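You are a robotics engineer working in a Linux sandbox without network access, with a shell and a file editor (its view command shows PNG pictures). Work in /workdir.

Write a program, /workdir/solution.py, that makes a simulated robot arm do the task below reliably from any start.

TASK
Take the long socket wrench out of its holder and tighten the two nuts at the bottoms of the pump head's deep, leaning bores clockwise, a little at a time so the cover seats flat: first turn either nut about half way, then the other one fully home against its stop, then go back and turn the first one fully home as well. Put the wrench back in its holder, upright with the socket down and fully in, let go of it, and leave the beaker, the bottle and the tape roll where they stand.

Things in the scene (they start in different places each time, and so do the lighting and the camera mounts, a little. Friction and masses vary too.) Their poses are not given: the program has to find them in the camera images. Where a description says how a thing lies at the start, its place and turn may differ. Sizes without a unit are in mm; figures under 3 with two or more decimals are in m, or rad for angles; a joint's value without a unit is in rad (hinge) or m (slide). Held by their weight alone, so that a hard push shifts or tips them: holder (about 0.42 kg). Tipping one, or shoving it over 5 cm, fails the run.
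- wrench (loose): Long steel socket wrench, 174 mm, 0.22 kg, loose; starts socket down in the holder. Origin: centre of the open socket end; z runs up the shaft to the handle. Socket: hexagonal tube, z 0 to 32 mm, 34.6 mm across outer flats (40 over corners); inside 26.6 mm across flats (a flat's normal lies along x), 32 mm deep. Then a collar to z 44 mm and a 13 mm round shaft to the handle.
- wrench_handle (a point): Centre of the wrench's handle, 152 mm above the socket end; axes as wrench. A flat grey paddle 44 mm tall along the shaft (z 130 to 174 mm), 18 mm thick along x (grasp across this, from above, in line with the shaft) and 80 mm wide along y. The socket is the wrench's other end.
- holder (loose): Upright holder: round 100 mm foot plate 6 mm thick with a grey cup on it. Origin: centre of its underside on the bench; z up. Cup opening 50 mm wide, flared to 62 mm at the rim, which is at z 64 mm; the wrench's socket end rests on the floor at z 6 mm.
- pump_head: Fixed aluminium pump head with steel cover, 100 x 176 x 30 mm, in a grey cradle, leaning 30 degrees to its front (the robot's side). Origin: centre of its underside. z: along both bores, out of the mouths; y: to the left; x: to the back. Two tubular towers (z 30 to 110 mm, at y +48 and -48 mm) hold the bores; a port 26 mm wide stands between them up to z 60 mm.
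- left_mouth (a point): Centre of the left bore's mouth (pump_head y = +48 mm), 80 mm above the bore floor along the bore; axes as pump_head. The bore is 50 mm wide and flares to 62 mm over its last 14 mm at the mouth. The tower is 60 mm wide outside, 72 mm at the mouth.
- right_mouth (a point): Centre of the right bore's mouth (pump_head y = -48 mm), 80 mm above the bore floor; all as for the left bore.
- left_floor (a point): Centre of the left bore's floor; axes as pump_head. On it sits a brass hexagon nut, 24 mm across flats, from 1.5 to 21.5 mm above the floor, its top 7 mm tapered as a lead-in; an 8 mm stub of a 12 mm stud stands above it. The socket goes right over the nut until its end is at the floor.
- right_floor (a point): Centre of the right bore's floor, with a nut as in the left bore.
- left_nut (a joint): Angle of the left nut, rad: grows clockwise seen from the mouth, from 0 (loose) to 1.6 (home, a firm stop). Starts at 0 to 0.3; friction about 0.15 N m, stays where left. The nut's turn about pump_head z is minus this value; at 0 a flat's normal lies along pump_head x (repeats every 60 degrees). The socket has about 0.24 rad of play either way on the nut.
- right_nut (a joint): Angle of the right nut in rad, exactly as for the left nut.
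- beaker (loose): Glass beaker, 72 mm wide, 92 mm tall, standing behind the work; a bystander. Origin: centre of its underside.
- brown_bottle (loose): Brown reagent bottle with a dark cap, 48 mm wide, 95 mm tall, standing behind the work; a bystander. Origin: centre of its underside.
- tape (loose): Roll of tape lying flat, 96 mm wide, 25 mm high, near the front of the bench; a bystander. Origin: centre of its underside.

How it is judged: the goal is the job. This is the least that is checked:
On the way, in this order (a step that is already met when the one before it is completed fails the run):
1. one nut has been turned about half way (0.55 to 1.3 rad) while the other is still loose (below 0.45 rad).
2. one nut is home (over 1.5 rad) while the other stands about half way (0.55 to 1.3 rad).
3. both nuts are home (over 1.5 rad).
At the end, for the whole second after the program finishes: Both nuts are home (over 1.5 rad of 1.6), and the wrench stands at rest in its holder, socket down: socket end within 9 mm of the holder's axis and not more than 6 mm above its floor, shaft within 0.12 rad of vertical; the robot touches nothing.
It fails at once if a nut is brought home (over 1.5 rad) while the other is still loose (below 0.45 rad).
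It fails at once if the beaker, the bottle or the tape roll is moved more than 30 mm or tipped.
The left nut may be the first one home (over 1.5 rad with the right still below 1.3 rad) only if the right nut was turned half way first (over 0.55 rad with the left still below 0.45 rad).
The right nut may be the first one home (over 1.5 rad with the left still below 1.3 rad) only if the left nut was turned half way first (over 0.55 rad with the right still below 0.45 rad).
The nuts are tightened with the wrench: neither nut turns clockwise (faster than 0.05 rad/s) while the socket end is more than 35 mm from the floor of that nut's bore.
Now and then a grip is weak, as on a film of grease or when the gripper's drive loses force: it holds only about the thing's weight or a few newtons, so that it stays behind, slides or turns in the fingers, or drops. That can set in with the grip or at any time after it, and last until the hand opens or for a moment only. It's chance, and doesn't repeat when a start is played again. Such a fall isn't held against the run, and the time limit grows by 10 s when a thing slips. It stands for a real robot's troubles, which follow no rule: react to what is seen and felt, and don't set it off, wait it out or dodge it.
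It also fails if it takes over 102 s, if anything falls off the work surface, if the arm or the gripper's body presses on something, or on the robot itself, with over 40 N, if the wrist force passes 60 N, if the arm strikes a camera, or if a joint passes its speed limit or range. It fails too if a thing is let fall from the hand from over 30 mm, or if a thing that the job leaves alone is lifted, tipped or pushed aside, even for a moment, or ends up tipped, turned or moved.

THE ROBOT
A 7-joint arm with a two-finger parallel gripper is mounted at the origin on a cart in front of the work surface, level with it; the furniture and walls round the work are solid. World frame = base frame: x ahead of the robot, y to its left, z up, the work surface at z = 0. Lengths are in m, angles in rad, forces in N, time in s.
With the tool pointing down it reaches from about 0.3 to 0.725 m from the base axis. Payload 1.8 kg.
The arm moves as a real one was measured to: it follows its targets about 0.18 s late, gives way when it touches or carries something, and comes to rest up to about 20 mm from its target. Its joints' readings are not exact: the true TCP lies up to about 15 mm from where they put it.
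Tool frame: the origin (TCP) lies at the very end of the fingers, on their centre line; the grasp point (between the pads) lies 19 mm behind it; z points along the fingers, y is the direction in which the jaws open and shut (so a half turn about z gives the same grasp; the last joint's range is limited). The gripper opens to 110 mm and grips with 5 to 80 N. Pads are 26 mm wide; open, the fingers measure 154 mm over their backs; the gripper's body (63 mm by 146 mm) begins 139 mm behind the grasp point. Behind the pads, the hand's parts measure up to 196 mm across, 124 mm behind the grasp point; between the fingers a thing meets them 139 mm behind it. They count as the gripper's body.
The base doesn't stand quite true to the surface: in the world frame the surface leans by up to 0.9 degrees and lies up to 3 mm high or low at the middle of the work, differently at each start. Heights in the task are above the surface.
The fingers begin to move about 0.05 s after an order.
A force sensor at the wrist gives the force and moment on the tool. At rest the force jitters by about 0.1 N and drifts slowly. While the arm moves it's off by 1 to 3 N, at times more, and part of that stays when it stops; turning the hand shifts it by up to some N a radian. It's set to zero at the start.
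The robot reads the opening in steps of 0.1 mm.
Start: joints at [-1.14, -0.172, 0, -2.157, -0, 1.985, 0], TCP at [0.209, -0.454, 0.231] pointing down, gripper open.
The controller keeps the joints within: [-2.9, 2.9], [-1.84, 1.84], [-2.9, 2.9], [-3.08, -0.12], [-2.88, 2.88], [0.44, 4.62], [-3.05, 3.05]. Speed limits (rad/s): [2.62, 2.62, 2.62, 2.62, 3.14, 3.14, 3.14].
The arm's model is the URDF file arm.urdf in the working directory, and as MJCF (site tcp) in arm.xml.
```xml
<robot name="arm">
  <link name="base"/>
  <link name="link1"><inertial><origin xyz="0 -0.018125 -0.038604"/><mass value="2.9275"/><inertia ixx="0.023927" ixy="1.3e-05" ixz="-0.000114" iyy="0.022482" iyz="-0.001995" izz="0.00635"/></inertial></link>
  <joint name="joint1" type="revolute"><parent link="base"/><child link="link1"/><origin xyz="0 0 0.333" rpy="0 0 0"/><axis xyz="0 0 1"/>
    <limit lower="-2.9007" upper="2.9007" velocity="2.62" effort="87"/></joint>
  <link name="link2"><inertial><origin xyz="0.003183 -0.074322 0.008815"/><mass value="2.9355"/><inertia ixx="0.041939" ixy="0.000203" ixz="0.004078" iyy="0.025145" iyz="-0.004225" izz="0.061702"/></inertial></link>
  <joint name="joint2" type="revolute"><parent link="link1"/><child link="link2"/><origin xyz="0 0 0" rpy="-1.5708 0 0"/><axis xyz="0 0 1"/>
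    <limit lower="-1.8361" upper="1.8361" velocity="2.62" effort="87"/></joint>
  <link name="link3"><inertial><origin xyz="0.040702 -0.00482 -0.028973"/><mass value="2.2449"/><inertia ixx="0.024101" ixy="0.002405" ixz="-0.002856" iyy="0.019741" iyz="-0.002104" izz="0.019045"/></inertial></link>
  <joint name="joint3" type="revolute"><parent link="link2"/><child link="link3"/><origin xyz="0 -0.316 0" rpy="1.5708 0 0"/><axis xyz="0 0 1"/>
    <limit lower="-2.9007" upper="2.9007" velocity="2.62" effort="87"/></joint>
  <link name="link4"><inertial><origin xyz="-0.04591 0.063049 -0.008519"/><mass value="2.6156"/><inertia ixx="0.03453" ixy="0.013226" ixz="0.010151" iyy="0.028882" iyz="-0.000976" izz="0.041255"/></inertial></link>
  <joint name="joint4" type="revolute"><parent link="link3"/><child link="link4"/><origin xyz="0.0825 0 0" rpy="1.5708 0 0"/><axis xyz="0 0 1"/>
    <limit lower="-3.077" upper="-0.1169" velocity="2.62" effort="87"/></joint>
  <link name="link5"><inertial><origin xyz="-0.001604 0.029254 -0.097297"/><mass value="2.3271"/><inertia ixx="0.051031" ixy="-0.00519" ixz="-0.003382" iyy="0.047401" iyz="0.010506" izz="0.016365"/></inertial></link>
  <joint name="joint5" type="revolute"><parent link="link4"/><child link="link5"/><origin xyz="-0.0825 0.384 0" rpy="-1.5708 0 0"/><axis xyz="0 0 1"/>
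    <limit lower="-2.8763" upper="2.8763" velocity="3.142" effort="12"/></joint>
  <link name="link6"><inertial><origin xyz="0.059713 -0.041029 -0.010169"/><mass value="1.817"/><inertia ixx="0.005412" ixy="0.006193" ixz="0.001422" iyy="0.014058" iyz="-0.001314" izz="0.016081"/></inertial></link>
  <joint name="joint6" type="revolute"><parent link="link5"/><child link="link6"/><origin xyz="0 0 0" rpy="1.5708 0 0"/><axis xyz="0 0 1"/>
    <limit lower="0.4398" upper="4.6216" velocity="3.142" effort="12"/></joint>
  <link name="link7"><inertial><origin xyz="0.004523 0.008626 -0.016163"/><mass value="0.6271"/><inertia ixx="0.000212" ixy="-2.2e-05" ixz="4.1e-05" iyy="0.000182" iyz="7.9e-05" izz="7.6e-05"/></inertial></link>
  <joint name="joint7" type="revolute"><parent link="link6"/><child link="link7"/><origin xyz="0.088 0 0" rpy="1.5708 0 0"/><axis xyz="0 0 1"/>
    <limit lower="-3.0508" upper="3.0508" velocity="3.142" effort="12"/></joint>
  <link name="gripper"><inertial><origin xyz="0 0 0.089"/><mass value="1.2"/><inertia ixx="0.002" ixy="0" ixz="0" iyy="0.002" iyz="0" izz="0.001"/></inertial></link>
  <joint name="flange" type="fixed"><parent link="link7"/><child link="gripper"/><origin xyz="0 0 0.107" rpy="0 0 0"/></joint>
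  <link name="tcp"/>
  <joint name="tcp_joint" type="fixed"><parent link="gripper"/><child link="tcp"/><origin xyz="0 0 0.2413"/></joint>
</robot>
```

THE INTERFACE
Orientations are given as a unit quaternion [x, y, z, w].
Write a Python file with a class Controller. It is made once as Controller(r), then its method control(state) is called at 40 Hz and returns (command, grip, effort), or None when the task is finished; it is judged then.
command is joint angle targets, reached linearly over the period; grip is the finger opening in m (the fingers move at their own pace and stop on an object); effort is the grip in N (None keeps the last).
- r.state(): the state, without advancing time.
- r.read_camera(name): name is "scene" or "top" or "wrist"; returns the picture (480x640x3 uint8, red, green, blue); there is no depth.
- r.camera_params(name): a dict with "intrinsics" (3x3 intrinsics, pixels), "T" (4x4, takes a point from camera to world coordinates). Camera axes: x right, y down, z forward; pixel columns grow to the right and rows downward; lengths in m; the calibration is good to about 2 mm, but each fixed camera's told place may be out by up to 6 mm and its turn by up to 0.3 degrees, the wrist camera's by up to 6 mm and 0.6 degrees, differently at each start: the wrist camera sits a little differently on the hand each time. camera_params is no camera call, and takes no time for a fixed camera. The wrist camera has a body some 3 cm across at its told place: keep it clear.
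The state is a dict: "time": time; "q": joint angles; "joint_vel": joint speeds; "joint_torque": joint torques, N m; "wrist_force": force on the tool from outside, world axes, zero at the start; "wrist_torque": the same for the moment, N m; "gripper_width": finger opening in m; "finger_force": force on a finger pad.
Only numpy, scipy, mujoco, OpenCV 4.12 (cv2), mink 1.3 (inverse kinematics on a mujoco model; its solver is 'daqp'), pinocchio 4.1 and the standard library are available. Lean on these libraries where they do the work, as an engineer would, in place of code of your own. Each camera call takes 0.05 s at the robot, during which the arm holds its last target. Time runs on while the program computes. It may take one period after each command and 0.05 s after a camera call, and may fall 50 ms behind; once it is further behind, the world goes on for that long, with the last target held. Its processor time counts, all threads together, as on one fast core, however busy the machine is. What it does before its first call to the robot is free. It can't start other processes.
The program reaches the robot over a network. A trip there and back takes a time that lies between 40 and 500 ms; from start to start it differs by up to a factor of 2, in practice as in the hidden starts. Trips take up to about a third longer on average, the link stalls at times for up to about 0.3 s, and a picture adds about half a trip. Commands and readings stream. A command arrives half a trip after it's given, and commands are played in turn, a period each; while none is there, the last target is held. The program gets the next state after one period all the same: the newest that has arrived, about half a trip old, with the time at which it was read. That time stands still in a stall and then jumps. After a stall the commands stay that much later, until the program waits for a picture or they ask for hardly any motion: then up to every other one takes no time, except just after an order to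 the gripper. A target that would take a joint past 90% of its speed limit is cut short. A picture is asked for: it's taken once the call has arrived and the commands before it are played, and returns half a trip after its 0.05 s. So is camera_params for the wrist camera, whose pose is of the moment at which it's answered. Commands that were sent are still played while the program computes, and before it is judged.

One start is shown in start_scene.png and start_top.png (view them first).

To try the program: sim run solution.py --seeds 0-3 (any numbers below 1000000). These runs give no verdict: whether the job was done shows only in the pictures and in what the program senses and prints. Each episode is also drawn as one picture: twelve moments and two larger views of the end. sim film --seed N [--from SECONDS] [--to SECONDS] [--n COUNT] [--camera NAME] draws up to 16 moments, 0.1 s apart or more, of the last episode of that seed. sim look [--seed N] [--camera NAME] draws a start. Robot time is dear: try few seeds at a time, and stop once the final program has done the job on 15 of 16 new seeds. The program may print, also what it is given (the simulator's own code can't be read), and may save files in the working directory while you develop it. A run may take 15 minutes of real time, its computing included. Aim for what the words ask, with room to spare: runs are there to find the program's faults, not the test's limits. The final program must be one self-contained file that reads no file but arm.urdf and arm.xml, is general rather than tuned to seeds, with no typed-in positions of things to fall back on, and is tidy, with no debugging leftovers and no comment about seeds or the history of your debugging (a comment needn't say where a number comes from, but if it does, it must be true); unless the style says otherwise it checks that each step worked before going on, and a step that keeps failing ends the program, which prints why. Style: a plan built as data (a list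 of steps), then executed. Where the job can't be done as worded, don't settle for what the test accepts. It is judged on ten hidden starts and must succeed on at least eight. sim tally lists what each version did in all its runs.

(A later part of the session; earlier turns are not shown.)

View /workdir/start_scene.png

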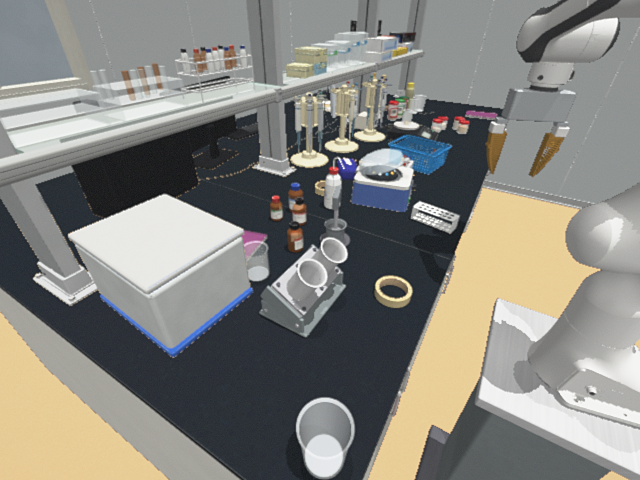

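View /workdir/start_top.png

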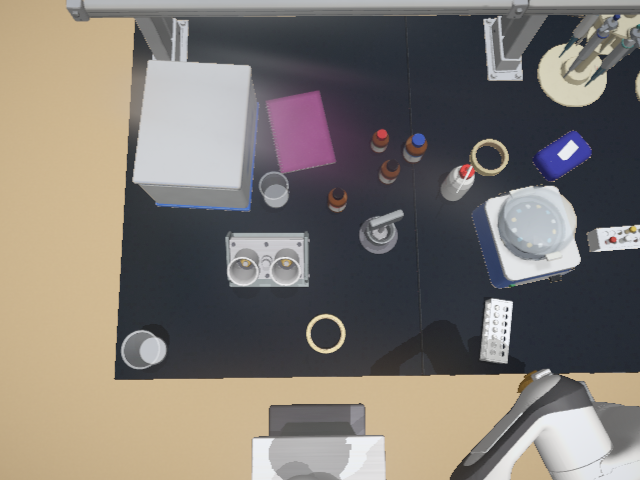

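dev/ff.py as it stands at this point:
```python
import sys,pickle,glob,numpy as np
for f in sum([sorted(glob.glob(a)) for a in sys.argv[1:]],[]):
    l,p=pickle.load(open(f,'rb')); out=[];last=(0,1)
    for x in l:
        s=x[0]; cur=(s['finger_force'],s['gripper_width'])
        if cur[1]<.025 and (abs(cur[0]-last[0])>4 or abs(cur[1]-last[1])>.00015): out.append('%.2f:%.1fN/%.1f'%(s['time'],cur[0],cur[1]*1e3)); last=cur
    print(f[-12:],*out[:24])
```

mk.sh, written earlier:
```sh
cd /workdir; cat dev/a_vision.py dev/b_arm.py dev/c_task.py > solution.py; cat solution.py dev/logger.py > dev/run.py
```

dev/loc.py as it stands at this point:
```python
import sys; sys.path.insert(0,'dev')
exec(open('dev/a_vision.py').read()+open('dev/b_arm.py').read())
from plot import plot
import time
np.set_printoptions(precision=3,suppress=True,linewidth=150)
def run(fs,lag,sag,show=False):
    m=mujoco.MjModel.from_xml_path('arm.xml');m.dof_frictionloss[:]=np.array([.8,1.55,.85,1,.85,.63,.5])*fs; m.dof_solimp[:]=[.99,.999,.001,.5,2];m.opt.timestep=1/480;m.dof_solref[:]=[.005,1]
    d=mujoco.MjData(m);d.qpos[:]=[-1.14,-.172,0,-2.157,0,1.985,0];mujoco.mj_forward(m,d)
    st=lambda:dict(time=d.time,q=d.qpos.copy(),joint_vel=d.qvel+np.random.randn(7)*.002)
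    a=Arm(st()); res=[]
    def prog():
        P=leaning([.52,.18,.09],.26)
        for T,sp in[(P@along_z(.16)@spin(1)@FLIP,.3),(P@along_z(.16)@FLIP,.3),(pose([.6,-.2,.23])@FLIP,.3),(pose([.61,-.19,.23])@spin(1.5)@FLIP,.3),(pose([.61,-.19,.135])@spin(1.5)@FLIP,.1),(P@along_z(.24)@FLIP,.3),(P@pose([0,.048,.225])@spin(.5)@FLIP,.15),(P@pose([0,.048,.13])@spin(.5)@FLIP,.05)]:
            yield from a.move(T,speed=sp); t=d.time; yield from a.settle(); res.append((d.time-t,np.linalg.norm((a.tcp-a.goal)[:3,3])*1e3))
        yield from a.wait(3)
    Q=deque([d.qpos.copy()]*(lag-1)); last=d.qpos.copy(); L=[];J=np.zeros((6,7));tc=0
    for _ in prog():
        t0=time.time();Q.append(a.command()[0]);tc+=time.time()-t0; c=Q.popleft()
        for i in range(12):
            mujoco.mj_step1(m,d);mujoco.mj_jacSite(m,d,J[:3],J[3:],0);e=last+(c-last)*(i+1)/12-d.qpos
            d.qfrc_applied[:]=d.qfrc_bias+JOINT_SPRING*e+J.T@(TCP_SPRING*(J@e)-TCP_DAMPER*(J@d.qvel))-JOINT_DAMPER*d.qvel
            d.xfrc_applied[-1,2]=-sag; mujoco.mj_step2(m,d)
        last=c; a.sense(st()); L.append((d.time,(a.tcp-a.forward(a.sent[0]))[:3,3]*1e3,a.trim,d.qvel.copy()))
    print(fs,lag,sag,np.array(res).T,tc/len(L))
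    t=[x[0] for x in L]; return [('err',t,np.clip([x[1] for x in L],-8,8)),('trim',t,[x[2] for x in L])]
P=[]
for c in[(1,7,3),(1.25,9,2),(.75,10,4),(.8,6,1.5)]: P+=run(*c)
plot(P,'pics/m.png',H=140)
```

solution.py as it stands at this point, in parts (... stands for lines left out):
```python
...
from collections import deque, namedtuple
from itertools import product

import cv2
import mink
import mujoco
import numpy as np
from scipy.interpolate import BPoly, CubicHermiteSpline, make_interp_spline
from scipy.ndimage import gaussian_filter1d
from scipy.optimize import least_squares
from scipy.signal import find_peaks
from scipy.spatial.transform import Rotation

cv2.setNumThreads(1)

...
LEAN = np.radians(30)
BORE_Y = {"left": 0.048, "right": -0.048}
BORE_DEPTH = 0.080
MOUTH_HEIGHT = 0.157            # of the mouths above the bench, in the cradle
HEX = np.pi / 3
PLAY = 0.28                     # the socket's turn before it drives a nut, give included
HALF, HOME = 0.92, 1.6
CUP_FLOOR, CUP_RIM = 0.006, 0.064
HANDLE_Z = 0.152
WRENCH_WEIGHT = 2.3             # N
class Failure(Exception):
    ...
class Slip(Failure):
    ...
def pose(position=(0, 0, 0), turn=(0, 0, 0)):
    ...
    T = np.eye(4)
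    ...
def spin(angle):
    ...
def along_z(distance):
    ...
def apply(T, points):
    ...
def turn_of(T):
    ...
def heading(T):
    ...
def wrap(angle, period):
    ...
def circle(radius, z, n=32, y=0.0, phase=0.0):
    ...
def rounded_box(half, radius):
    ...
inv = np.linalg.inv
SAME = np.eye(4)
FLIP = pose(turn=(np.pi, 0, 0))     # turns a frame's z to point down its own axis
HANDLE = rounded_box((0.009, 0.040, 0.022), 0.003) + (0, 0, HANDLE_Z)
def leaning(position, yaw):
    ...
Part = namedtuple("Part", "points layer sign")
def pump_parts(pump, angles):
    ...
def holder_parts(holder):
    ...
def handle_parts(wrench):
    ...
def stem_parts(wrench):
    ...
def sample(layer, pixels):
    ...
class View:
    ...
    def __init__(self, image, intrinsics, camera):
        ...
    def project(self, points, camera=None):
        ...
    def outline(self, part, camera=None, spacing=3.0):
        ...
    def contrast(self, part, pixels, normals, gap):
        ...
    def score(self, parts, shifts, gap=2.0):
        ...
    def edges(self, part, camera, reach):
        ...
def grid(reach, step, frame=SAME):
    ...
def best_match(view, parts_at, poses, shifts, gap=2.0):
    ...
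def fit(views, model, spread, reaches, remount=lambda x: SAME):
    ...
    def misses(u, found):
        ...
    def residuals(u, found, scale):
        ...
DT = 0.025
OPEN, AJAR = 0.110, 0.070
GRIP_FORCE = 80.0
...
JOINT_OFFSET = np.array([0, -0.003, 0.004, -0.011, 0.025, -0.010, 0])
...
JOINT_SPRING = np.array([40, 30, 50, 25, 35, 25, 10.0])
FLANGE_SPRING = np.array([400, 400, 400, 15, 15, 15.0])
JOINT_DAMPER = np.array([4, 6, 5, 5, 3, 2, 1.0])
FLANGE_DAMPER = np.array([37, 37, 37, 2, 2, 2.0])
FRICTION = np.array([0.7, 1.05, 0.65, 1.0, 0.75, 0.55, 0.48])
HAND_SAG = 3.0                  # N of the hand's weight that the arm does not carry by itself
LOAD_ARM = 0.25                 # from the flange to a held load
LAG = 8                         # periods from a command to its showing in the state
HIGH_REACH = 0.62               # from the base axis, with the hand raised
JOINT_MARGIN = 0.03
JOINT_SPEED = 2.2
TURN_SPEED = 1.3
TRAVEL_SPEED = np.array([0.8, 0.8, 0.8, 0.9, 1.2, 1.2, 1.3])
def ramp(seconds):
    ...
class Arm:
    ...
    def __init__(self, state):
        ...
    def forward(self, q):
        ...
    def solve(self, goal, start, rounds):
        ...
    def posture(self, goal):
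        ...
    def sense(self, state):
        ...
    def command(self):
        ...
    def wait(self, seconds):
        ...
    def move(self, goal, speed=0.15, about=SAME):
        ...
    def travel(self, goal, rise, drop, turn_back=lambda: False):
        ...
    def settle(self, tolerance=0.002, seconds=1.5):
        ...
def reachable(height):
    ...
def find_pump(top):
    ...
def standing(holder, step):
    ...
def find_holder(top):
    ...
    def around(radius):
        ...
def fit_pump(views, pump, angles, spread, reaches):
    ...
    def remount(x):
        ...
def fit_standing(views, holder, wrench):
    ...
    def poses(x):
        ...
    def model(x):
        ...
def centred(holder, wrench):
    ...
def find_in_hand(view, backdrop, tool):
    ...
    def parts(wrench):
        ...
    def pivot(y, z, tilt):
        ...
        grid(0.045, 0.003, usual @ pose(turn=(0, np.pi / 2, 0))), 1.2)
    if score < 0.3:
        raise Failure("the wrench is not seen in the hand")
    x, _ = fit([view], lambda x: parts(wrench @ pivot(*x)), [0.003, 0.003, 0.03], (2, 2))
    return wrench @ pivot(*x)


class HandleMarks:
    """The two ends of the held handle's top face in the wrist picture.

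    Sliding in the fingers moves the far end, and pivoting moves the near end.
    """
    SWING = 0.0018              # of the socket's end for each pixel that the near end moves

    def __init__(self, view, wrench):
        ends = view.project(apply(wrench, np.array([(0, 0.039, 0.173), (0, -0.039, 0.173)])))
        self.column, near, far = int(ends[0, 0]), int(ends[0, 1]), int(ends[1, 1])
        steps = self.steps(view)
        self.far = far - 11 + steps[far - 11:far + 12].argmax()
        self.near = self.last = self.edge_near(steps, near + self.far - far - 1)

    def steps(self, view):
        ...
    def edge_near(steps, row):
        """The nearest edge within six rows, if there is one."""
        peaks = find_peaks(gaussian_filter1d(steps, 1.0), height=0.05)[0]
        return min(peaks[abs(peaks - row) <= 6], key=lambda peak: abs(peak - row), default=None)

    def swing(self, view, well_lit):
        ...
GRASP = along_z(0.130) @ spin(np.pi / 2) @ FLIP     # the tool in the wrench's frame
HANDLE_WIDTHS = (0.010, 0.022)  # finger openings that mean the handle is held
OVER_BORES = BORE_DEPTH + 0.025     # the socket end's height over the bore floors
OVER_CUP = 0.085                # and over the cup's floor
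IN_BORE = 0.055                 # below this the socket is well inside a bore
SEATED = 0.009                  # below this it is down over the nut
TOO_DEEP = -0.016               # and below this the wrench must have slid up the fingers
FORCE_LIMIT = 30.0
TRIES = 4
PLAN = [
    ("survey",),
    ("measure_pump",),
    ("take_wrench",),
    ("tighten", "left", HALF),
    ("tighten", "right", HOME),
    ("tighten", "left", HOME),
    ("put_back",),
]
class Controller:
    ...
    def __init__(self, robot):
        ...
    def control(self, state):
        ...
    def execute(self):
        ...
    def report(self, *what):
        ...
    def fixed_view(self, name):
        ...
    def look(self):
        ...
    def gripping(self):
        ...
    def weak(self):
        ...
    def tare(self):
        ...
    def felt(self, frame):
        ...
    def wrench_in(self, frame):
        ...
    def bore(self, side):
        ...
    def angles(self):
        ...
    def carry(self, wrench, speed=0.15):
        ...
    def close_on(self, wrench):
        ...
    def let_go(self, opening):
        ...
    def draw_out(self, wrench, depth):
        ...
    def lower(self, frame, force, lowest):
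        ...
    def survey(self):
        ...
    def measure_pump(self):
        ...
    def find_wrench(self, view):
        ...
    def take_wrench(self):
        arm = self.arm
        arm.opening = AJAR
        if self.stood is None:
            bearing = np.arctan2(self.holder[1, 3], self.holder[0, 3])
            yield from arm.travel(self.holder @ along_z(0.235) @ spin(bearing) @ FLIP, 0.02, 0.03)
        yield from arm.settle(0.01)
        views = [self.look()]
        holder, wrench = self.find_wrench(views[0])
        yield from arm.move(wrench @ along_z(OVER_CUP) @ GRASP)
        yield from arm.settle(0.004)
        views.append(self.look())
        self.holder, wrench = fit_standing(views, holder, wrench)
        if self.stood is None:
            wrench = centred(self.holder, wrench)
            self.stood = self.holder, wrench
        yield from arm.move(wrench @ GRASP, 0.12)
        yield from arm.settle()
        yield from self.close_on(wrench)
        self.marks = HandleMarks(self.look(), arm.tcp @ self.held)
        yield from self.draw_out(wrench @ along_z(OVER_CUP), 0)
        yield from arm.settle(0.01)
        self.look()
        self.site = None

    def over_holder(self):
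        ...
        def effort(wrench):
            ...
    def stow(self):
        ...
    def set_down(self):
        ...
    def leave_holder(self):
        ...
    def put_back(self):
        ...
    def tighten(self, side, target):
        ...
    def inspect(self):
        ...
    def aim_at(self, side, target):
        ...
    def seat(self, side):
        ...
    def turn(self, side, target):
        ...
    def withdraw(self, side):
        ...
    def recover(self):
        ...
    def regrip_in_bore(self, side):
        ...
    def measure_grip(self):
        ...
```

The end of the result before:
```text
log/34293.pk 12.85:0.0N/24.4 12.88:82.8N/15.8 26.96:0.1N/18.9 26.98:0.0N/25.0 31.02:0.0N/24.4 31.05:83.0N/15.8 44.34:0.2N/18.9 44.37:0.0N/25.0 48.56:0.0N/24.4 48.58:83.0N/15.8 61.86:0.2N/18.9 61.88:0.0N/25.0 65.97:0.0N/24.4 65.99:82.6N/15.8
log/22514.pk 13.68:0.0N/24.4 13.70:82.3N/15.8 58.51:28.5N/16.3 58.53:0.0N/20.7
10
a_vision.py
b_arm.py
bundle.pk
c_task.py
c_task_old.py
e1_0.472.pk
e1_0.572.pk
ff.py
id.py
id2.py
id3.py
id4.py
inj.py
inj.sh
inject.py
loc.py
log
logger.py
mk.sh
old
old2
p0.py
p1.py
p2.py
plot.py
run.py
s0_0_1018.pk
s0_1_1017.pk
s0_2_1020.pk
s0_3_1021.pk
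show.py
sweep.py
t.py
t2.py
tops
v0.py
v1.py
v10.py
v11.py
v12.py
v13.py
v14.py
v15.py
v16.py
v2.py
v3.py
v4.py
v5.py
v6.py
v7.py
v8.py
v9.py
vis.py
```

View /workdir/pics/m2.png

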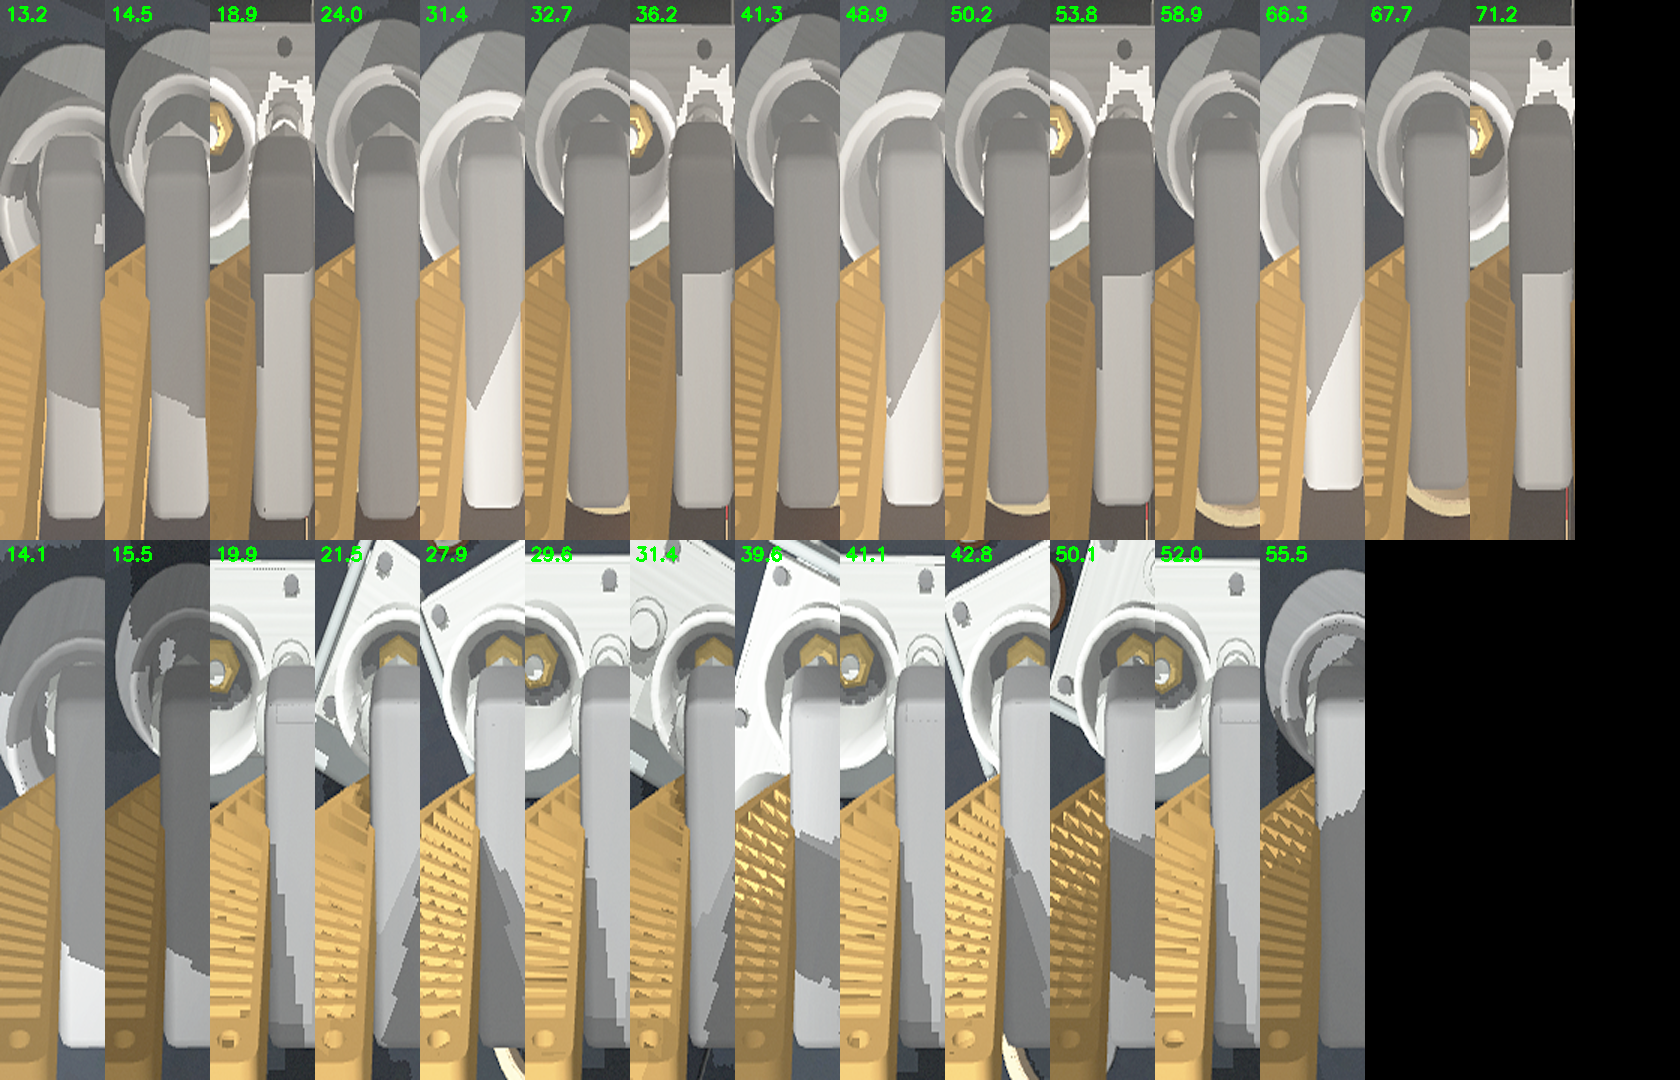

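```bash
cd /workdir && ls dev/old dev/old2 dev/log; python dev/ff.py 'dev/log/*' 'dev/old2/*' | cut -c1-260; cat > dev/hp.py <<'E'
import sys,pickle,numpy as np,cv2,glob
sys.path.insert(0,'.')
from solution import *
np.set_printoptions(precision=3,suppress=True,linewidth=220)
l,p=pickle.load(open(sys.argv[1],'rb'))
m=None;prev=None
for x in p:
    if x[0]!='wrist': continue
    d=x[4]
    if d['held'] is None: m=None; continue
    v=View(x[1],d['intrinsics'],d['mount'])
    if m is None:
        m=HandleMarks(v,d['held']); print('new',m.near,m.far,m.column, d['held'][:3,3], d['mount'][:3,3])
        for th in (-.2,-.1,0,.1,.2):
            w=d['held']@pose((0,0,.149),(th,0,0))@along_z(-.149)
            print('   ',th,v.project(apply(w,np.array([(0,.039,.173),(0,.04,.131),(0,.02,.032),(0,.02,0),(0,-.039,.173)])))[:,1])
    s=m.steps(v); n=m.near or 232
    print('%.1f'%x[2]['time'],(s[n-8:n+9]*100).round().astype(int),(s[m.far-8:m.far+9]*100).round().astype(int))
E
python dev/hp.py dev/log/34293.pk
```

```text
dev/log:
02031.pk
02995.pk
18307.pk
19645.pk
22514.pk
34293.pk
43989.pk
79085.pk
92363.pk
95196.pk

dev/old:
02664.pk
06088.pk
08171.pk
08524.pk
14195.pk
17190.pk
25294.pk
29444.pk
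38256.pk
40136.pk
92363.pk
92819.pk
95063.pk

dev/old2:
02031.pk
02995.pk
18307.pk
92363.pk
log/02031.pk 13.28:0.0N/24.4 13.30:81.7N/15.8 15.64:59.8N/15.5 15.67:27.3N/16.6 15.69:20.2N/17.0 15.74:82.8N/15.4 15.77:80.0N/15.0 26.38:1.4N/18.2 26.41:0.0N/24.3 31.12:80.7N/15.5 31.14:80.0N/15.1 41.90:80.0N/16.7 41.92:80.0N/17.6 41.95:80.0N/17.8 41.98:80.0N/
log/02995.pk 15.22:1.3N/21.1 15.24:80.0N/15.8 36.89:34.8N/16.2 36.92:20.8N/17.0 36.94:13.2N/17.4 36.99:8.0N/17.7 39.54:0.1N/18.2 39.57:0.0N/22.5 40.84:0.4N/19.7 40.87:80.1N/15.8 52.83:27.7N/16.5 52.85:0.0N/20.7 58.01:0.0N/21.1 58.03:80.0N/15.8 82.06:27.9N/16.3
log/18307.pk 14.18:0.0N/21.1 14.21:80.0N/15.8 17.20:34.1N/16.2 17.23:19.2N/17.0 17.25:11.1N/17.4 17.27:6.9N/17.7 24.27:5.1N/18.0 27.34:0.1N/18.4 27.37:0.0N/22.7 28.94:4.3N/19.7 28.97:77.8N/16.1 39.94:31.1N/16.7 39.97:0.0N/20.9 45.29:1.7N/17.7 45.32:80.0N/15.8 
log/19645.pk 12.01:0.0N/24.4 12.03:82.6N/15.8 47.48:80.0N/16.9 47.50:80.0N/17.6 47.52:80.0N/17.8 48.00:80.0N/15.0 48.02:0.0N/9.3
log/22514.pk 13.68:0.0N/24.4 13.70:82.3N/15.8 58.51:28.5N/16.3 58.53:0.0N/20.7
log/34293.pk 12.85:0.0N/24.4 12.88:82.8N/15.8 26.96:0.1N/18.9 26.98:0.0N/25.0 31.02:0.0N/24.4 31.05:83.0N/15.8 44.34:0.2N/18.9 44.37:0.0N/25.0 48.56:0.0N/24.4 48.58:83.0N/15.8 61.86:0.2N/18.9 61.88:0.0N/25.0 65.97:0.0N/24.4 65.99:82.6N/15.8
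log/43989.pk 15.28:0.0N/21.1 15.31:80.0N/15.8 34.12:80.0N/16.3 34.15:80.0N/17.3 34.17:80.0N/17.7 34.23:80.0N/18.0 37.00:1.7N/18.0 37.17:0.9N/18.5 37.20:0.0N/22.8 38.73:0.2N/19.7 38.75:79.9N/15.8 50.06:27.9N/16.5 50.08:0.0N/20.7 54.94:0.0N/21.1 54.97:80.0N/15.8
log/79085.pk 12.52:0.0N/24.4 12.54:81.7N/15.8 15.18:23.8N/16.7 15.20:14.1N/17.3 15.22:9.0N/17.6 15.30:4.7N/17.8 20.59:0.0N/20.8 24.52:0.0N/24.4 24.55:81.4N/15.8 66.03:0.0N/18.9 66.05:0.0N/24.8
log/92363.pk 12.59:0.0N/24.4 12.61:3.6N/17.7 12.63:80.0N/15.8 13.12:80.0N/16.7 13.16:80.0N/17.7 13.18:80.0N/18.0 13.22:80.0N/18.2 13.85:0.0N/18.4 13.97:0.0N/16.7 14.01:0.0N/9.6 14.03:0.0N/5.7 14.05:0.0N/4.0 14.07:0.0N/2.4 14.11:0.0N/1.2 14.12:0.0N/0.8 14.15:0.
log/95196.pk 14.67:4.0N/17.7 14.69:80.9N/15.8 17.82:80.0N/16.6 17.85:80.0N/17.4 17.88:80.0N/17.8 17.95:80.0N/18.1 18.30:80.0N/16.5 18.32:0.0N/11.2 18.35:0.0N/6.6
ld2/02031.pk 13.20:0.0N/24.4 13.22:81.7N/15.8 13.82:59.8N/15.5 13.84:34.0N/16.3 13.87:28.1N/16.6 16.42:80.0N/15.1 24.18:24.9N/16.7 24.21:11.1N/17.6 24.23:5.3N/18.0 24.28:2.5N/18.2
ld2/02995.pk 17.16:3.9N/21.1 17.18:79.9N/15.8 26.00:31.5N/16.3 26.02:14.8N/17.3 26.05:5.3N/17.8 26.10:0.2N/18.1 26.23:0.2N/18.4 28.60:0.0N/18.9 28.62:0.0N/23.1 30.18:0.4N/19.7 30.20:79.9N/15.8 41.79:27.7N/16.3 41.82:0.0N/20.7 47.23:0.0N/21.1 47.26:80.0N/15.8 9
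ld2/18307.pk 14.17:0.0N/21.1 14.19:80.0N/15.8 17.14:33.3N/16.2 17.17:17.8N/17.1 17.19:9.2N/17.6 17.22:4.7N/17.8 17.39:0.6N/18.0 26.73:0.0N/18.5 26.76:0.0N/22.7 28.31:0.0N/19.7 28.33:0.0N/11.6 28.36:0.0N/6.9 28.38:0.0N/4.0 28.41:0.0N/2.4 28.43:0.0N/1.5 28.46:0.
ld2/92363.pk 12.50:3.5N/17.7 12.53:80.0N/15.8 13.00:28.2N/16.7 13.03:8.2N/17.7 13.06:1.9N/18.0 13.11:0.6N/18.2 24.85:0.0N/19.8 26.28:0.0N/23.2 26.30:0.0N/16.5 26.32:0.0N/9.7 26.35:0.0N/5.8 26.38:0.0N/3.4 26.41:0.0N/1.8 26.43:0.0N/0.9 26.45:0.0N/0.7 26.48:0.0N/
new 236 408 314 [ 0.    -0.     0.131] [ 0.082  0.001 -0.22 ]
    -0.2 [224.622 222.468 250.272 247.924 408.443]
    -0.1 [230.981 219.252 234.468 229.471 409.675]
    0 [238.478 216.76  218.789 211.06  409.757]
    0.1 [247.063 215.056 203.237 192.658 408.762]
    0.2 [256.652 214.205 187.821 174.233 406.767]
13.2 [0 0 0 0 1 3 5 8 8 7 4 1 1 1 1 1 1] [ 0  0  0  1  5  8 16 48 62 55 19  1  0  0  1  0  0]
14.5 [0 1 1 1 1 2 5 8 8 7 4 1 1 1 1 1 1] [ 0  0  0  1  5  8 16 47 61 54 19  2  1  1  1  0  1]
18.9 [0 0 0 0 0 1 3 4 5 4 3 1 1 1 1 1 1] [ 0  0  0  1  4  9 15 32 62 61 39  4  2  0  1  1  1]
24.0 [ 0  0  0  0  0  3  6 10 11 10  7  5  2  2  3  3  2] [ 0  0  0  0  2  4  8 26 42 40 20  2  1  1  1  1  0]
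new 228 403 314 [-0.001 -0.     0.13 ] [ 0.082  0.001 -0.22 ]
    -0.2 [227.295 224.655 251.823 249.336 411.335]
    -0.1 [233.716 221.474 236.02  230.882 412.509]
    0 [241.276 219.022 220.348 212.477 412.531]
    0.1 [249.921 217.361 204.808 194.085 411.475]
    0.2 [259.569 216.555 189.41  175.676 409.419]
31.4 [ 1  0  1  0  1  5  9 12 12  9  6  4  3  3  3  3  2] [ 0  0  0  1  1  3 10 76 93 79 13  3  1  1  0  0  0]
32.7 [ 1  1  0  0  2  5  9 11 11  9  6  3  3  3  2  2  2] [ 0  0  0  2  4  7  3 40 49 33 66 90 76 15  1  1  0]
36.2 [0 0 0 0 1 2 4 5 5 3 1 0 1 1 1 1 1] [ 0  0  0  2  7 11 20 54 66 55 17  1  1  0  1  0  1]
41.3 [ 0  1  1  0  2  5  9 11 11  8  6  3  3  3  3  2  2] [ 0  0  0  1  3  5 11 39 45 37  6  1  0  0  0  0  1]
new 225 402 314 [-0.001 -0.     0.13 ] [ 0.082  0.001 -0.22 ]
    -0.2 [227.775 225.048 252.094 249.584 411.757]
    -0.1 [234.203 221.876 236.296 231.135 412.921]
    0 [241.77  219.431 220.63  212.735 412.935]
    0.1 [250.421 217.779 205.097 194.35  411.87 ]
    0.2 [260.074 216.982 189.707 175.95  409.806]
48.9 [ 0  0  0  0  0  2  6 10 12 12  9  6  3  3  3  3  3] [ 0  0  0  1  2  3 42 85 85 46  5  1  0  0  0  0  0]
50.2 [ 0  0  0  1  0  2  6 10 11 11  8  5  2  2  2  3  2] [ 0  0  1  3  6  3 21 45 45 24  7 65 86 81 16  2  1]
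53.8 [0 0 0 0 0 1 3 4 5 5 3 1 1 1 1 1 1] [ 0  0  1  5 10 17 43 65 60 29  3  1  0  1  1  0  0]
58.9 [ 1  1  1  0  0  2  6  9 11 11  8  5  3  3  2  2  2] [ 0  0  1  3  5  5  4 16 21 28 23 23  9  6  3  3 13]
new None 410 314 [-0.001 -0.     0.13 ] [ 0.082  0.001 -0.22 ]
    -0.2 [228.515 225.655 252.509 249.963 412.375]
    -0.1 [234.954 222.496 236.72  231.523 413.526]
    0 [242.53  220.064 221.065 213.135 413.527]
    0.1 [251.188 218.425 205.546 194.764 412.45 ]
    0.2 [260.846 217.642 190.17  176.379 410.375]
66.3 [3 2 2 1 0 0 0 0 0 0 0 0 0 0 0 0 0] [0 0 0 0 0 0 0 0 1 1 0 1 0 0 0 1 0]
67.7 [2 2 2 0 0 0 0 0 0 0 0 0 0 0 0 0 0] [ 7  3  7 31 74 83 31  3  1  1  0  1  0  1  1  1  0]
71.2 [1 1 1 0 0 0 0 0 0 0 0 0 0 0 0 0 0] [1 1 1 0 0 1 1 1 1 1 0 0 1 1 0 0 0]
```

```bash
cd /workdir && cat > dev/hq.py <<'E'
import sys,pickle,numpy as np,cv2,glob
sys.path.insert(0,'.')
from solution import *
np.set_printoptions(precision=3,suppress=True,linewidth=220)
for f in sorted(glob.glob('dev/log/*')+glob.glob('dev/old*/*')):
    l,p=pickle.load(open(f,'rb')); was=False; first=True
    for x in p:
        if x[0]!='wrist' or len(x)<5: continue
        d=x[4]
        if d.get('held') is None: was=False; continue
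        if was: continue
        was=True
        v=View(x[1],d.get('intrinsics'),d['mount'])
        m=HandleMarks(v,d['held']); s=m.steps(v)
        n,fa=v.project(apply(d['held'],np.array([(0,.039,.173),(0,-.039,.173)])))[:,1]
        k=int(fa)-30+s[int(fa)-30:int(fa)+30].argmax()
        pk,pr=find_peaks(gaussian_filter1d(s,1.),prominence=.015); sel=abs(pk-n)<30
        print(f[4:],'%.1f'%x[2]['time'],'first' if first else 'again','far %.1f (%.2f)'%(k-fa,s[k]),'near',[(round(a-n),round(b,2)) for a,b in zip(pk[sel].tolist(),pr['prominences'][sel].tolist())]); first=False
E
python dev/hq.py
```

```text
log/02031.pk 13.6 first far -0.8 (0.61) near [(-26, 0.05), (-19, 0.07), (-1, 0.3)]
log/02031.pk 31.5 again far 0.4 (0.77) near [(0, 0.17)]
log/02031.pk 61.8 again far -1.3 (0.76) near [(-2, 0.17)]
log/02995.pk 15.7 first far 0.3 (0.35) near [(-21, 0.15), (-2, 0.26)]
log/02995.pk 58.4 again far -0.5 (0.32) near [(-25, 0.19), (1, 0.09)]
log/18307.pk 14.6 first far 0.0 (0.95) near [(-30, 0.28), (-25, 0.03), (-1, 0.13)]
log/18307.pk 45.7 again far -1.3 (0.49) near [(-27, 0.58), (-21, 0.09), (-1, 0.29)]
log/19645.pk 12.3 first far 0.4 (0.87) near [(-20, 0.19), (3, 0.2)]
log/22514.pk 14.1 first far -1.2 (0.84) near [(-18, 0.04), (-1, 0.1)]
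log/34293.pk 13.2 first far -1.8 (0.62) near [(-21, 0.17), (-2, 0.07)]
log/34293.pk 31.4 again far -9.5 (0.93) near [(-13, 0.1)]
log/34293.pk 48.9 again far -10.9 (0.85) near [(-17, 0.11)]
log/34293.pk 66.3 again far -19.5 (0.90) near [(-26, 0.11)]
log/43989.pk 15.7 first far 2.8 (0.71) near [(-27, 0.13), (-7, 0.31)]
log/43989.pk 55.4 again far 0.2 (1.01) near [(-23, 0.12), (-19, 0.63), (-3, 0.17)]
log/43989.pk 80.1 again far 0.2 (0.41) near [(-28, 0.03), (-24, 0.14), (-20, 0.67), (-4, 0.33)]
log/79085.pk 12.9 first far -0.3 (0.41) near [(-26, 0.02), (-22, 0.08), (-2, 0.28)]
log/79085.pk 24.9 again far 2.5 (0.41) near [(-25, 0.25), (-19, 0.03), (-15, 0.07), (6, 0.28)]
log/92363.pk 12.9 first far 1.5 (0.34) near [(-22, 0.12), (-3, 0.06)]
log/92363.pk 18.4 again far 1.1 (0.40) near [(-23, 0.11), (-20, 0.02), (0, 0.06)]
log/95196.pk 15.1 first far -1.7 (0.71) near [(-6, 0.31)]
old/02664.pk 13.9 first far 5.3 (0.74) near [(-30, 0.46), (-27, 0.03), (-21, 0.06), (-15, 0.09), (3, 0.21)]
old/06088.pk 12.0 first far -4.2 (0.47) near [(-9, 0.3)]
old/08171.pk 13.0 first far 0.4 (0.43) near [(-5, 0.24)]
old/08524.pk 15.1 first far 5.5 (0.62) near [(-27, 0.14), (-18, 0.11), (1, 0.22)]
old/14195.pk 13.7 first far -0.5 (0.51) near [(-23, 0.08), (-4, 0.28)]
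old/17190.pk 14.4 first far -3.9 (0.33) near [(-23, 0.02), (-6, 0.11)]
old/25294.pk 13.4 first far -4.9 (0.66) near [(-25, 0.03), (-8, 0.18)]
old/29444.pk 14.4 first far 2.7 (0.59) near [(-27, 0.07), (-17, 0.13), (2, 0.25)]
old/38256.pk 14.2 first far -3.5 (0.86) near [(-23, 0.05), (-6, 0.09)]
old/40136.pk 11.4 first far -3.2 (0.40) near [(-23, 0.02), (-6, 0.33)]
old/92363.pk 13.1 first far 0.3 (0.35) near [(-24, 0.11), (-4, 0.06)]
old/92819.pk 13.4 first far -4.6 (0.99) near [(-26, 0.07), (-9, 0.18)]
old/95063.pk 13.5 first far 6.6 (1.02) near [(-27, 0.04), (-17, 0.31), (3, 0.15)]
old2/02031.pk 13.6 first far 0.0 (0.61) near [(-27, 0.05), (-20, 0.07), (-2, 0.3)]
old2/02995.pk 17.6 first far -3.7 (0.35) near [(-21, 0.18), (-1, 0.27)]
old2/02995.pk 47.7 again far -0.1 (0.76) near [(-27, 0.23), (-20, 0.05), (0, 0.18)]
old2/18307.pk 14.6 first far 0.1 (0.93) near [(-25, 0.04), (-1, 0.13)]
old2/92363.pk 12.9 first far 0.7 (0.36) near [(-22, 0.11), (-2, 0.06)]
```

```bash
cd /workdir && cat > dev/hr.py <<'E'
import sys,pickle,numpy as np,cv2,glob
sys.path.insert(0,'.')
from solution import *
np.set_printoptions(precision=4,suppress=True,linewidth=220)
l,p=pickle.load(open('dev/log/34293.pk','rb'))
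arm=Arm(p[0][2]); I=[]
W=[x for x in p if x[0]=='wrist']
for i,x in enumerate(W):
    if x[4]['held'] is not None and W[i-1][4]['held'] is None:
        vs=[View(y[1],y[4]['intrinsics'],arm.forward(y[2]['q']+JOINT_OFFSET)@y[4]['mount']) for y in W[i-2:i+1]]
        h,_=best_match(vs[0],holder_parts,[W[i-2][4]['holder']],grid(.04,.002))
        w,_=best_match(vs[0],handle_parts,standing(h,.06),grid(.014,.002))
        h,w=fit_standing(vs[:1],h,w); print(h[:3,3],w[:3,3])
        h,w=fit_standing(vs[:2],h,w); print(h[:3,3],w[:3,3],heading(w),'tcp',arm.forward(x[2]['q']+JOINT_OFFSET)[:3,3],x[2]['q'][6]);print()
        R=[]
        for v in vs:
            im=cv2.resize(v.image[100:420,220:420,::-1],None,fx=2,fy=2,interpolation=cv2.INTER_CUBIC); im=(255*(im/255.)**.7).astype('u1')
            for pt in holder_parts(h)+handle_parts(w):
                ww,_=v.outline(pt)
                for a in (v.project(ww@pt.points)-(220,100)+.25)*2: cv2.circle(im,tuple(int(round(k)) for k in a),1,(0,0,255),-1)
            R.append(im)
        I.append(np.hstack(R[1:]))
cv2.imwrite('pics/m2.png',np.vstack([np.hstack(I[:2]),np.hstack(I[2:])]))
E
python dev/hr.py
```

View /workdir/pics/m2.png

```text
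[0.5778 0.1042 0.    ] [0.5769 0.1044 0.006 ]
[0.578  0.1039 0.0027] [0.5779 0.1043 0.0087] 0.32014907611899385 tcp [0.5789 0.1049 0.1395] 1.4290898518935018

[ 0.5774  0.1043 -0.0014] [0.5706 0.1003 0.0046]
[0.5783 0.1046 0.0016] [0.5723 0.101  0.0076] 2.0922106080243585 tcp [0.5729 0.101  0.1379] -0.34567083579721236

[ 0.5773  0.1043 -0.0019] [0.57   0.0999 0.0041]
[0.5782 0.1046 0.0013] [0.5722 0.1008 0.0073] 2.0964442284454057 tcp [0.573  0.1007 0.1376] -0.35224676131433225

[ 0.5775  0.1039 -0.0001] [0.5722 0.1009 0.0059]
[0.5782 0.1043 0.0021] [0.5728 0.101  0.0081] 2.074457453411621 tcp [0.5734 0.1019 0.1384] -0.3298577264731516
```

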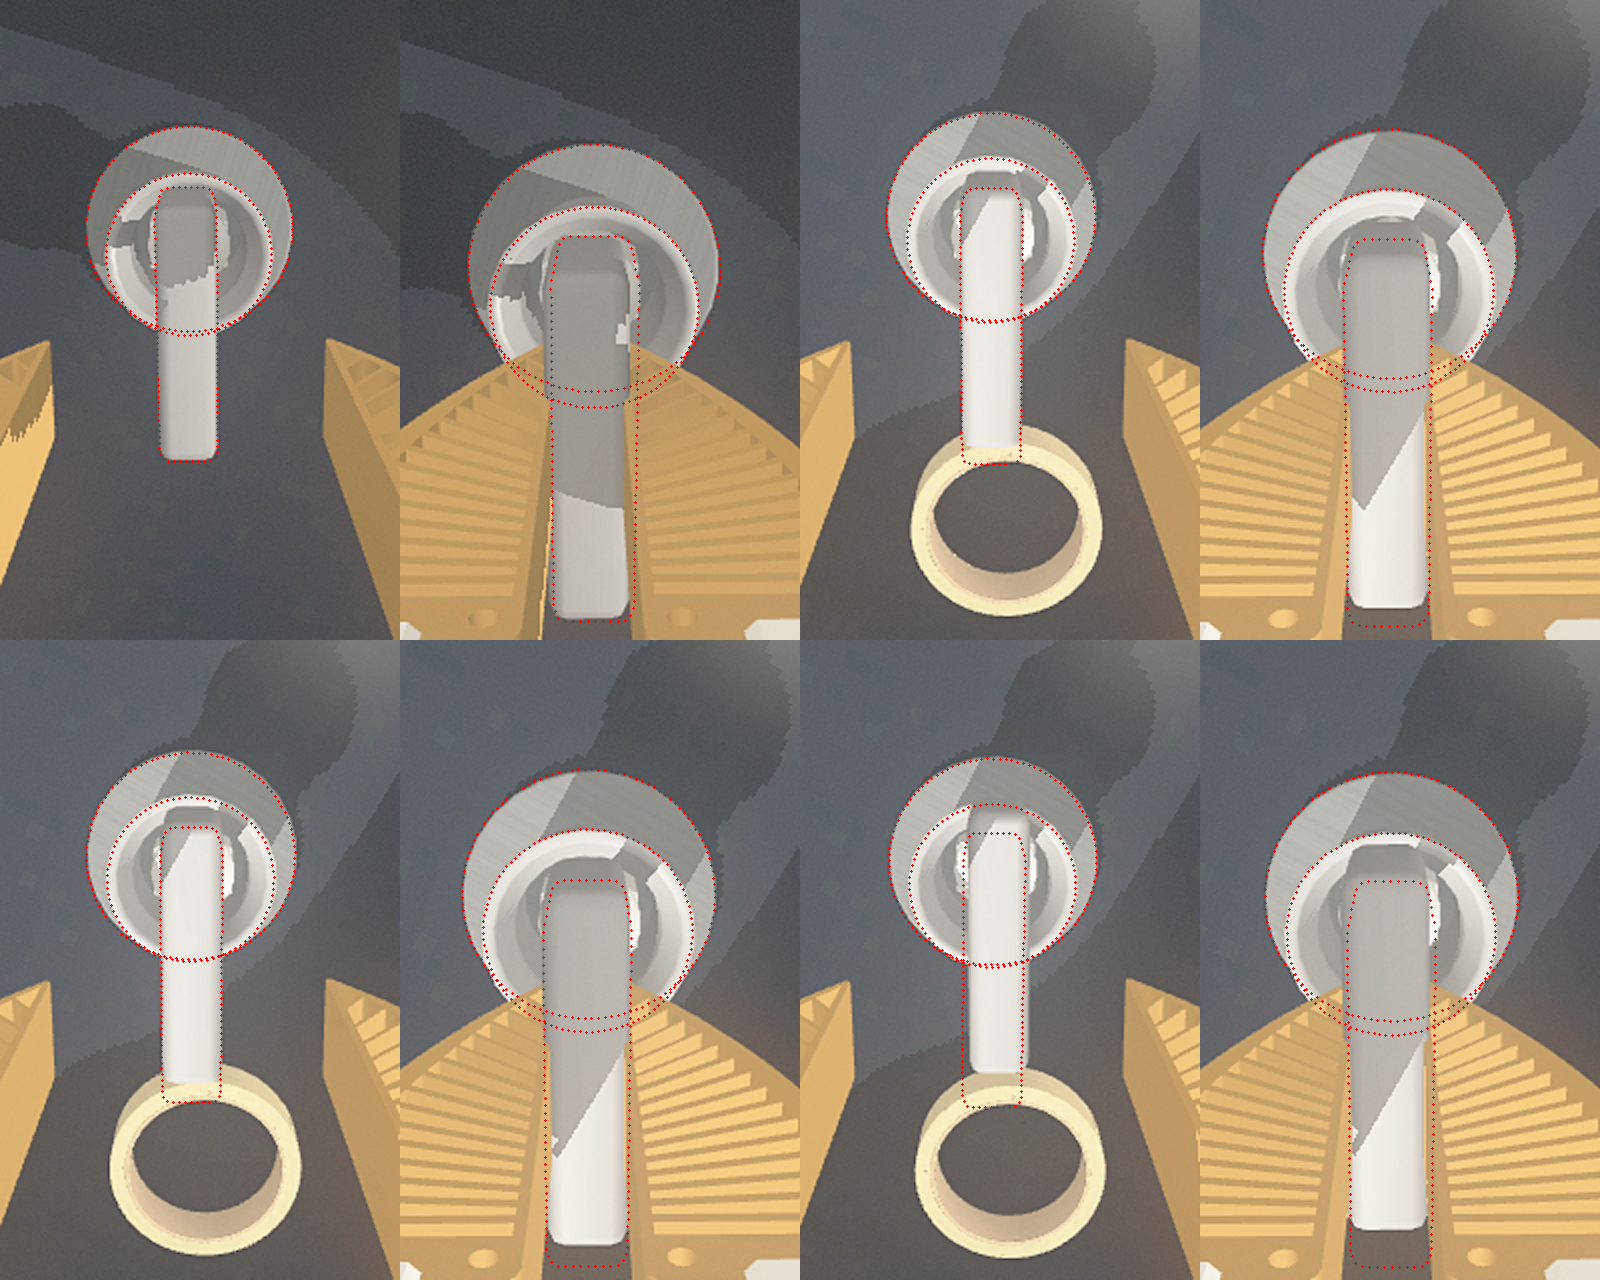

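```bash
cd /workdir && cp solution.py dev/solution_v11.py && grep -l "class HandleMarks" dev/[abc]_*.py && python - <<'E'
import re
def sub(f,a,b):
    s=open(f).read(); assert s.count(a)==1,(f,a,s.count(a)); open(f,'w').write(s.replace(a,b))
import glob
parts=['dev/a_vision.py','dev/b_arm.py','dev/c_task.py']
def rep(a,b):
    fs=[f for f in parts if a in open(f).read()]; assert len(fs)==1,(a,fs); sub(fs[0],a,b)
rep('''        ends = view.project(apply(wrench, np.array([(0, 0.039, 0.173), (0, -0.039, 0.173)])))
        self.column, near, far = int(ends[0, 0]), int(ends[0, 1]), int(ends[1, 1])
        steps = self.steps(view)
        self.far = far - 11 + steps[far - 11:far + 12].argmax()
        self.near = self.last = self.edge_near(steps, near + self.far - far - 1)
''','''        """Find the marks. `offset` is how far along its y the wrench lies from the given pose."""
        offsets = np.arange(-0.012, 0.012, 0.0003)
        edges = np.array([(0, -0.039, 0.173), (0, 0.039, 0.173), (0, 0.040, 0.131)])
        pixels = view.project(apply(wrench, edges + offsets[:, None, None] * (0, 1, 0)))
        self.column, rows = int(pixels[0, 1, 0]), pixels[..., 1].astype(int)
        steps = self.steps(view)
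        shown = np.minimum(maximum_filter1d(steps, 7)[rows] / (0.25, 0.06, 0.1), 1) @ (2, 1, 0.5)
        row = rows[(shown - 40 * abs(offsets)).argmax(), 0]
        self.far = row - 5 + steps[row - 5:row + 6].argmax()
        best = abs(rows[:, 0] - self.far).argmin()
        self.offset = pose((0, offsets[best], 0))
        self.near = self.last = self.edge_near(steps, rows[best, 1] - 1)
''')
rep('find_peaks(gaussian_filter1d(steps, 1.0), height=0.05)','find_peaks(gaussian_filter1d(steps, 1.0), prominence=0.015)')
rep('import gaussian_filter1d','import gaussian_filter1d, maximum_filter1d')
rep('''        yield from self.draw_out(wrench @ along_z(OVER_CUP), 0)
''','''        self.held = self.gripped = self.held @ self.marks.offset
        yield from self.draw_out(wrench @ self.marks.offset @ along_z(OVER_CUP), 0)
''')
E
sh dev/mk.sh; cat > dev/hs.py <<'E'
import sys,pickle,numpy as np,cv2,glob
sys.path.insert(0,'.'); sys.path.insert(0,'dev')
import solution as N, solution_v11 as O
for f in sorted(glob.glob('dev/log/*')+glob.glob('dev/old*/*')):
    l,p=pickle.load(open(f,'rb')); out={}
    for M in (O,N):
        m=None; o=[]
        for x in p:
            if x[0]!='wrist' or len(x)<5: continue
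            d=x[4]
            if d.get('held') is None: m=None; continue
            v=M.View(x[1],d.get('intrinsics'),d['mount'])
            if m is None:
                m=M.HandleMarks(v,d['held']); o.append('| %s,%s'%(m.near,m.far)+(' %+.1f'%(m.offset[1,3]*1e3) if M is N else '     ')); continue
            try: s=m.swing(v,True); o.append('-' if s is None else '%d'%round(s/.0018))
            except M.Slip as e: o.append(str(e).split()[3][0].upper())
        print(f[4:] if M is O else ' '*len(f[4:]),*o)
E
python dev/hs.py
```

```text
dev/c_task.py
log/02031.pk | 231,405      0 S -2 | 237,410      0 0 0 -6 | 235,408      0 0 0 0 0 0 0 0 0
             | 231,405 -0.0 0 S -2 | 237,410 -0.6 0 0 0 -5 | 235,408 +0.3 0 0 0 0 0 0 0 0 0
log/02995.pk | 240,414      0 0 0 0 0 0 T | 243,413      0 0 0 0 0 0
             | 240,414 -0.6 0 0 0 0 0 0 T | 243,413 -0.0 0 0 0 0 0 0
log/18307.pk | 226,400      0 0 0 0 | 224,398      0 0 0 0 0 0 0 0 0
             | 226,400 -0.3 0 0 0 0 | 224,398 +0.3 0 0 0 0 0 0 0 0 0
log/19645.pk | 242,412      0 -5 -4 -5 -5 -4 -5 -5 -5 -5 -5
             | 242,412 -0.6 0 -5 -4 -5 -5 -4 -5 -5 -5 -5 -5
log/22514.pk | 229,402      0 0 0 0 0 0 0 0 0 0 0 0
             | 229,402 +0.3 0 0 0 0 0 0 0 0 0 0 0 0
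log/34293.pk | 236,408      0 T 0 | 228,403      0 T 0 | 225,402      0 T 0 | None,410      - S
             | 236,408 +0.6 0 0 0 | 228,403 +4.5 0 0 0 | 225,402 +5.1 0 0 0 | 217,394 +9.3 0 0
log/43989.pk | None,404      - - - - - - - | 229,404      0 0 0 T | 227,403      0 0 0 0 0 0 0 0
             | None,404 -1.8 - - - - - - - | 229,404 -0.6 0 0 0 T | 227,403 -0.6 0 0 0 0 0 0 0 0
log/79085.pk | 245,417      0 0 | 252,419      0 0 0 0 0 0 0 0 0 0 0 0
             | 245,417 -0.3 0 0 | 252,419 -1.5 0 0 0 0 0 0 0 0 0 0 0 0
log/92363.pk | 241,416      | 244,416      0 0 0 0 0 0 0 0 0 0 0 0
             | 241,416 -1.2 | 244,416 -0.9 0 0 0 0 0 0 0 0 0 0 0 0
log/95196.pk | 228,403      0
             | 228,403 +0.6 0
old/02664.pk | 229,404      0 0 0 0 0 0 0 0 0 T
             | 229,404 -3.0 0 0 0 0 0 0 0 0 0 T
old/06088.pk | 228,406      0 0 0 0 0 0 0 0 T T
             | 228,406 +1.8 0 0 0 0 0 0 0 0 0 T
old/08171.pk | 242,421      0 0 0 0 0 0 0 0 0 T
             | 242,421 -0.6 0 0 0 0 0 0 0 0 0 T
old/08524.pk | 241,417      0 0 0 0 0 0 0 0 0 T
             | 241,417 -3.0 0 0 0 0 0 0 0 0 0 T
old/14195.pk | 232,407      0 0 0 0 0 0 0 0 0 T
             | 232,407 -0.0 0 0 0 0 0 0 0 0 0 T
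old/17190.pk | 229,405      0 0 0 0 0 0 0 0 0 T
             | 229,405 +1.5 0 0 0 0 0 0 0 0 0 T
old/25294.pk | 227,403      0 0 0 0 0 0 0 0 0 T
             | 227,403 +2.1 0 0 0 0 0 0 0 0 0 T
old/29444.pk | 242,414      0 0 0 0 0 0 0 0 0 T
             | 242,414 -1.8 0 0 0 0 0 0 0 0 0 T
old/38256.pk | 229,403      0 0 0 0 0 0 0 0 0 0 0 0
             | 229,403 +1.5 0 0 0 0 2 0 0 0 0 0 2 0
old/40136.pk | 228,404      0 0 0 0 0 0 0 0 0 T
             | 228,404 +1.2 0 0 0 0 0 0 0 0 0 T
old/92363.pk | 240,416      0 -4 -4 -4 -4 -4 -4 -4 -4 -4 -4 -4
             | 240,416 -0.6 0 -4 -4 -4 -4 -4 -4 -4 -4 -4 -4 -4
old/92819.pk | 226,404      0 0 0 0 0 0 0 -2 -2 T
             | 226,404 +1.8 0 0 0 0 0 0 0 -2 -2 T
old/95063.pk | 248,422      0 0 0 0 0 0 0 0 0 T
             | 248,422 -3.6 0 0 0 0 0 0 0 0 0 T
old2/02031.pk | 231,406      0 -3 -3 T
              | 231,406 -0.3 0 -3 -3 T
old2/02995.pk | 243,412      0 0 0 T | 243,414      0 0 0 0 0 0 0 0 0 0 0 0
              | 243,412 +1.5 0 0 0 T | 243,414 -0.3 0 0 0 0 0 0 0 0 0 0 0 0
old2/18307.pk | 228,402      0 -3 0
              | 228,402 -0.3 0 -3 0
old2/92363.pk | 241,415      T T 0
              | 241,415 -0.6 T T 0
```

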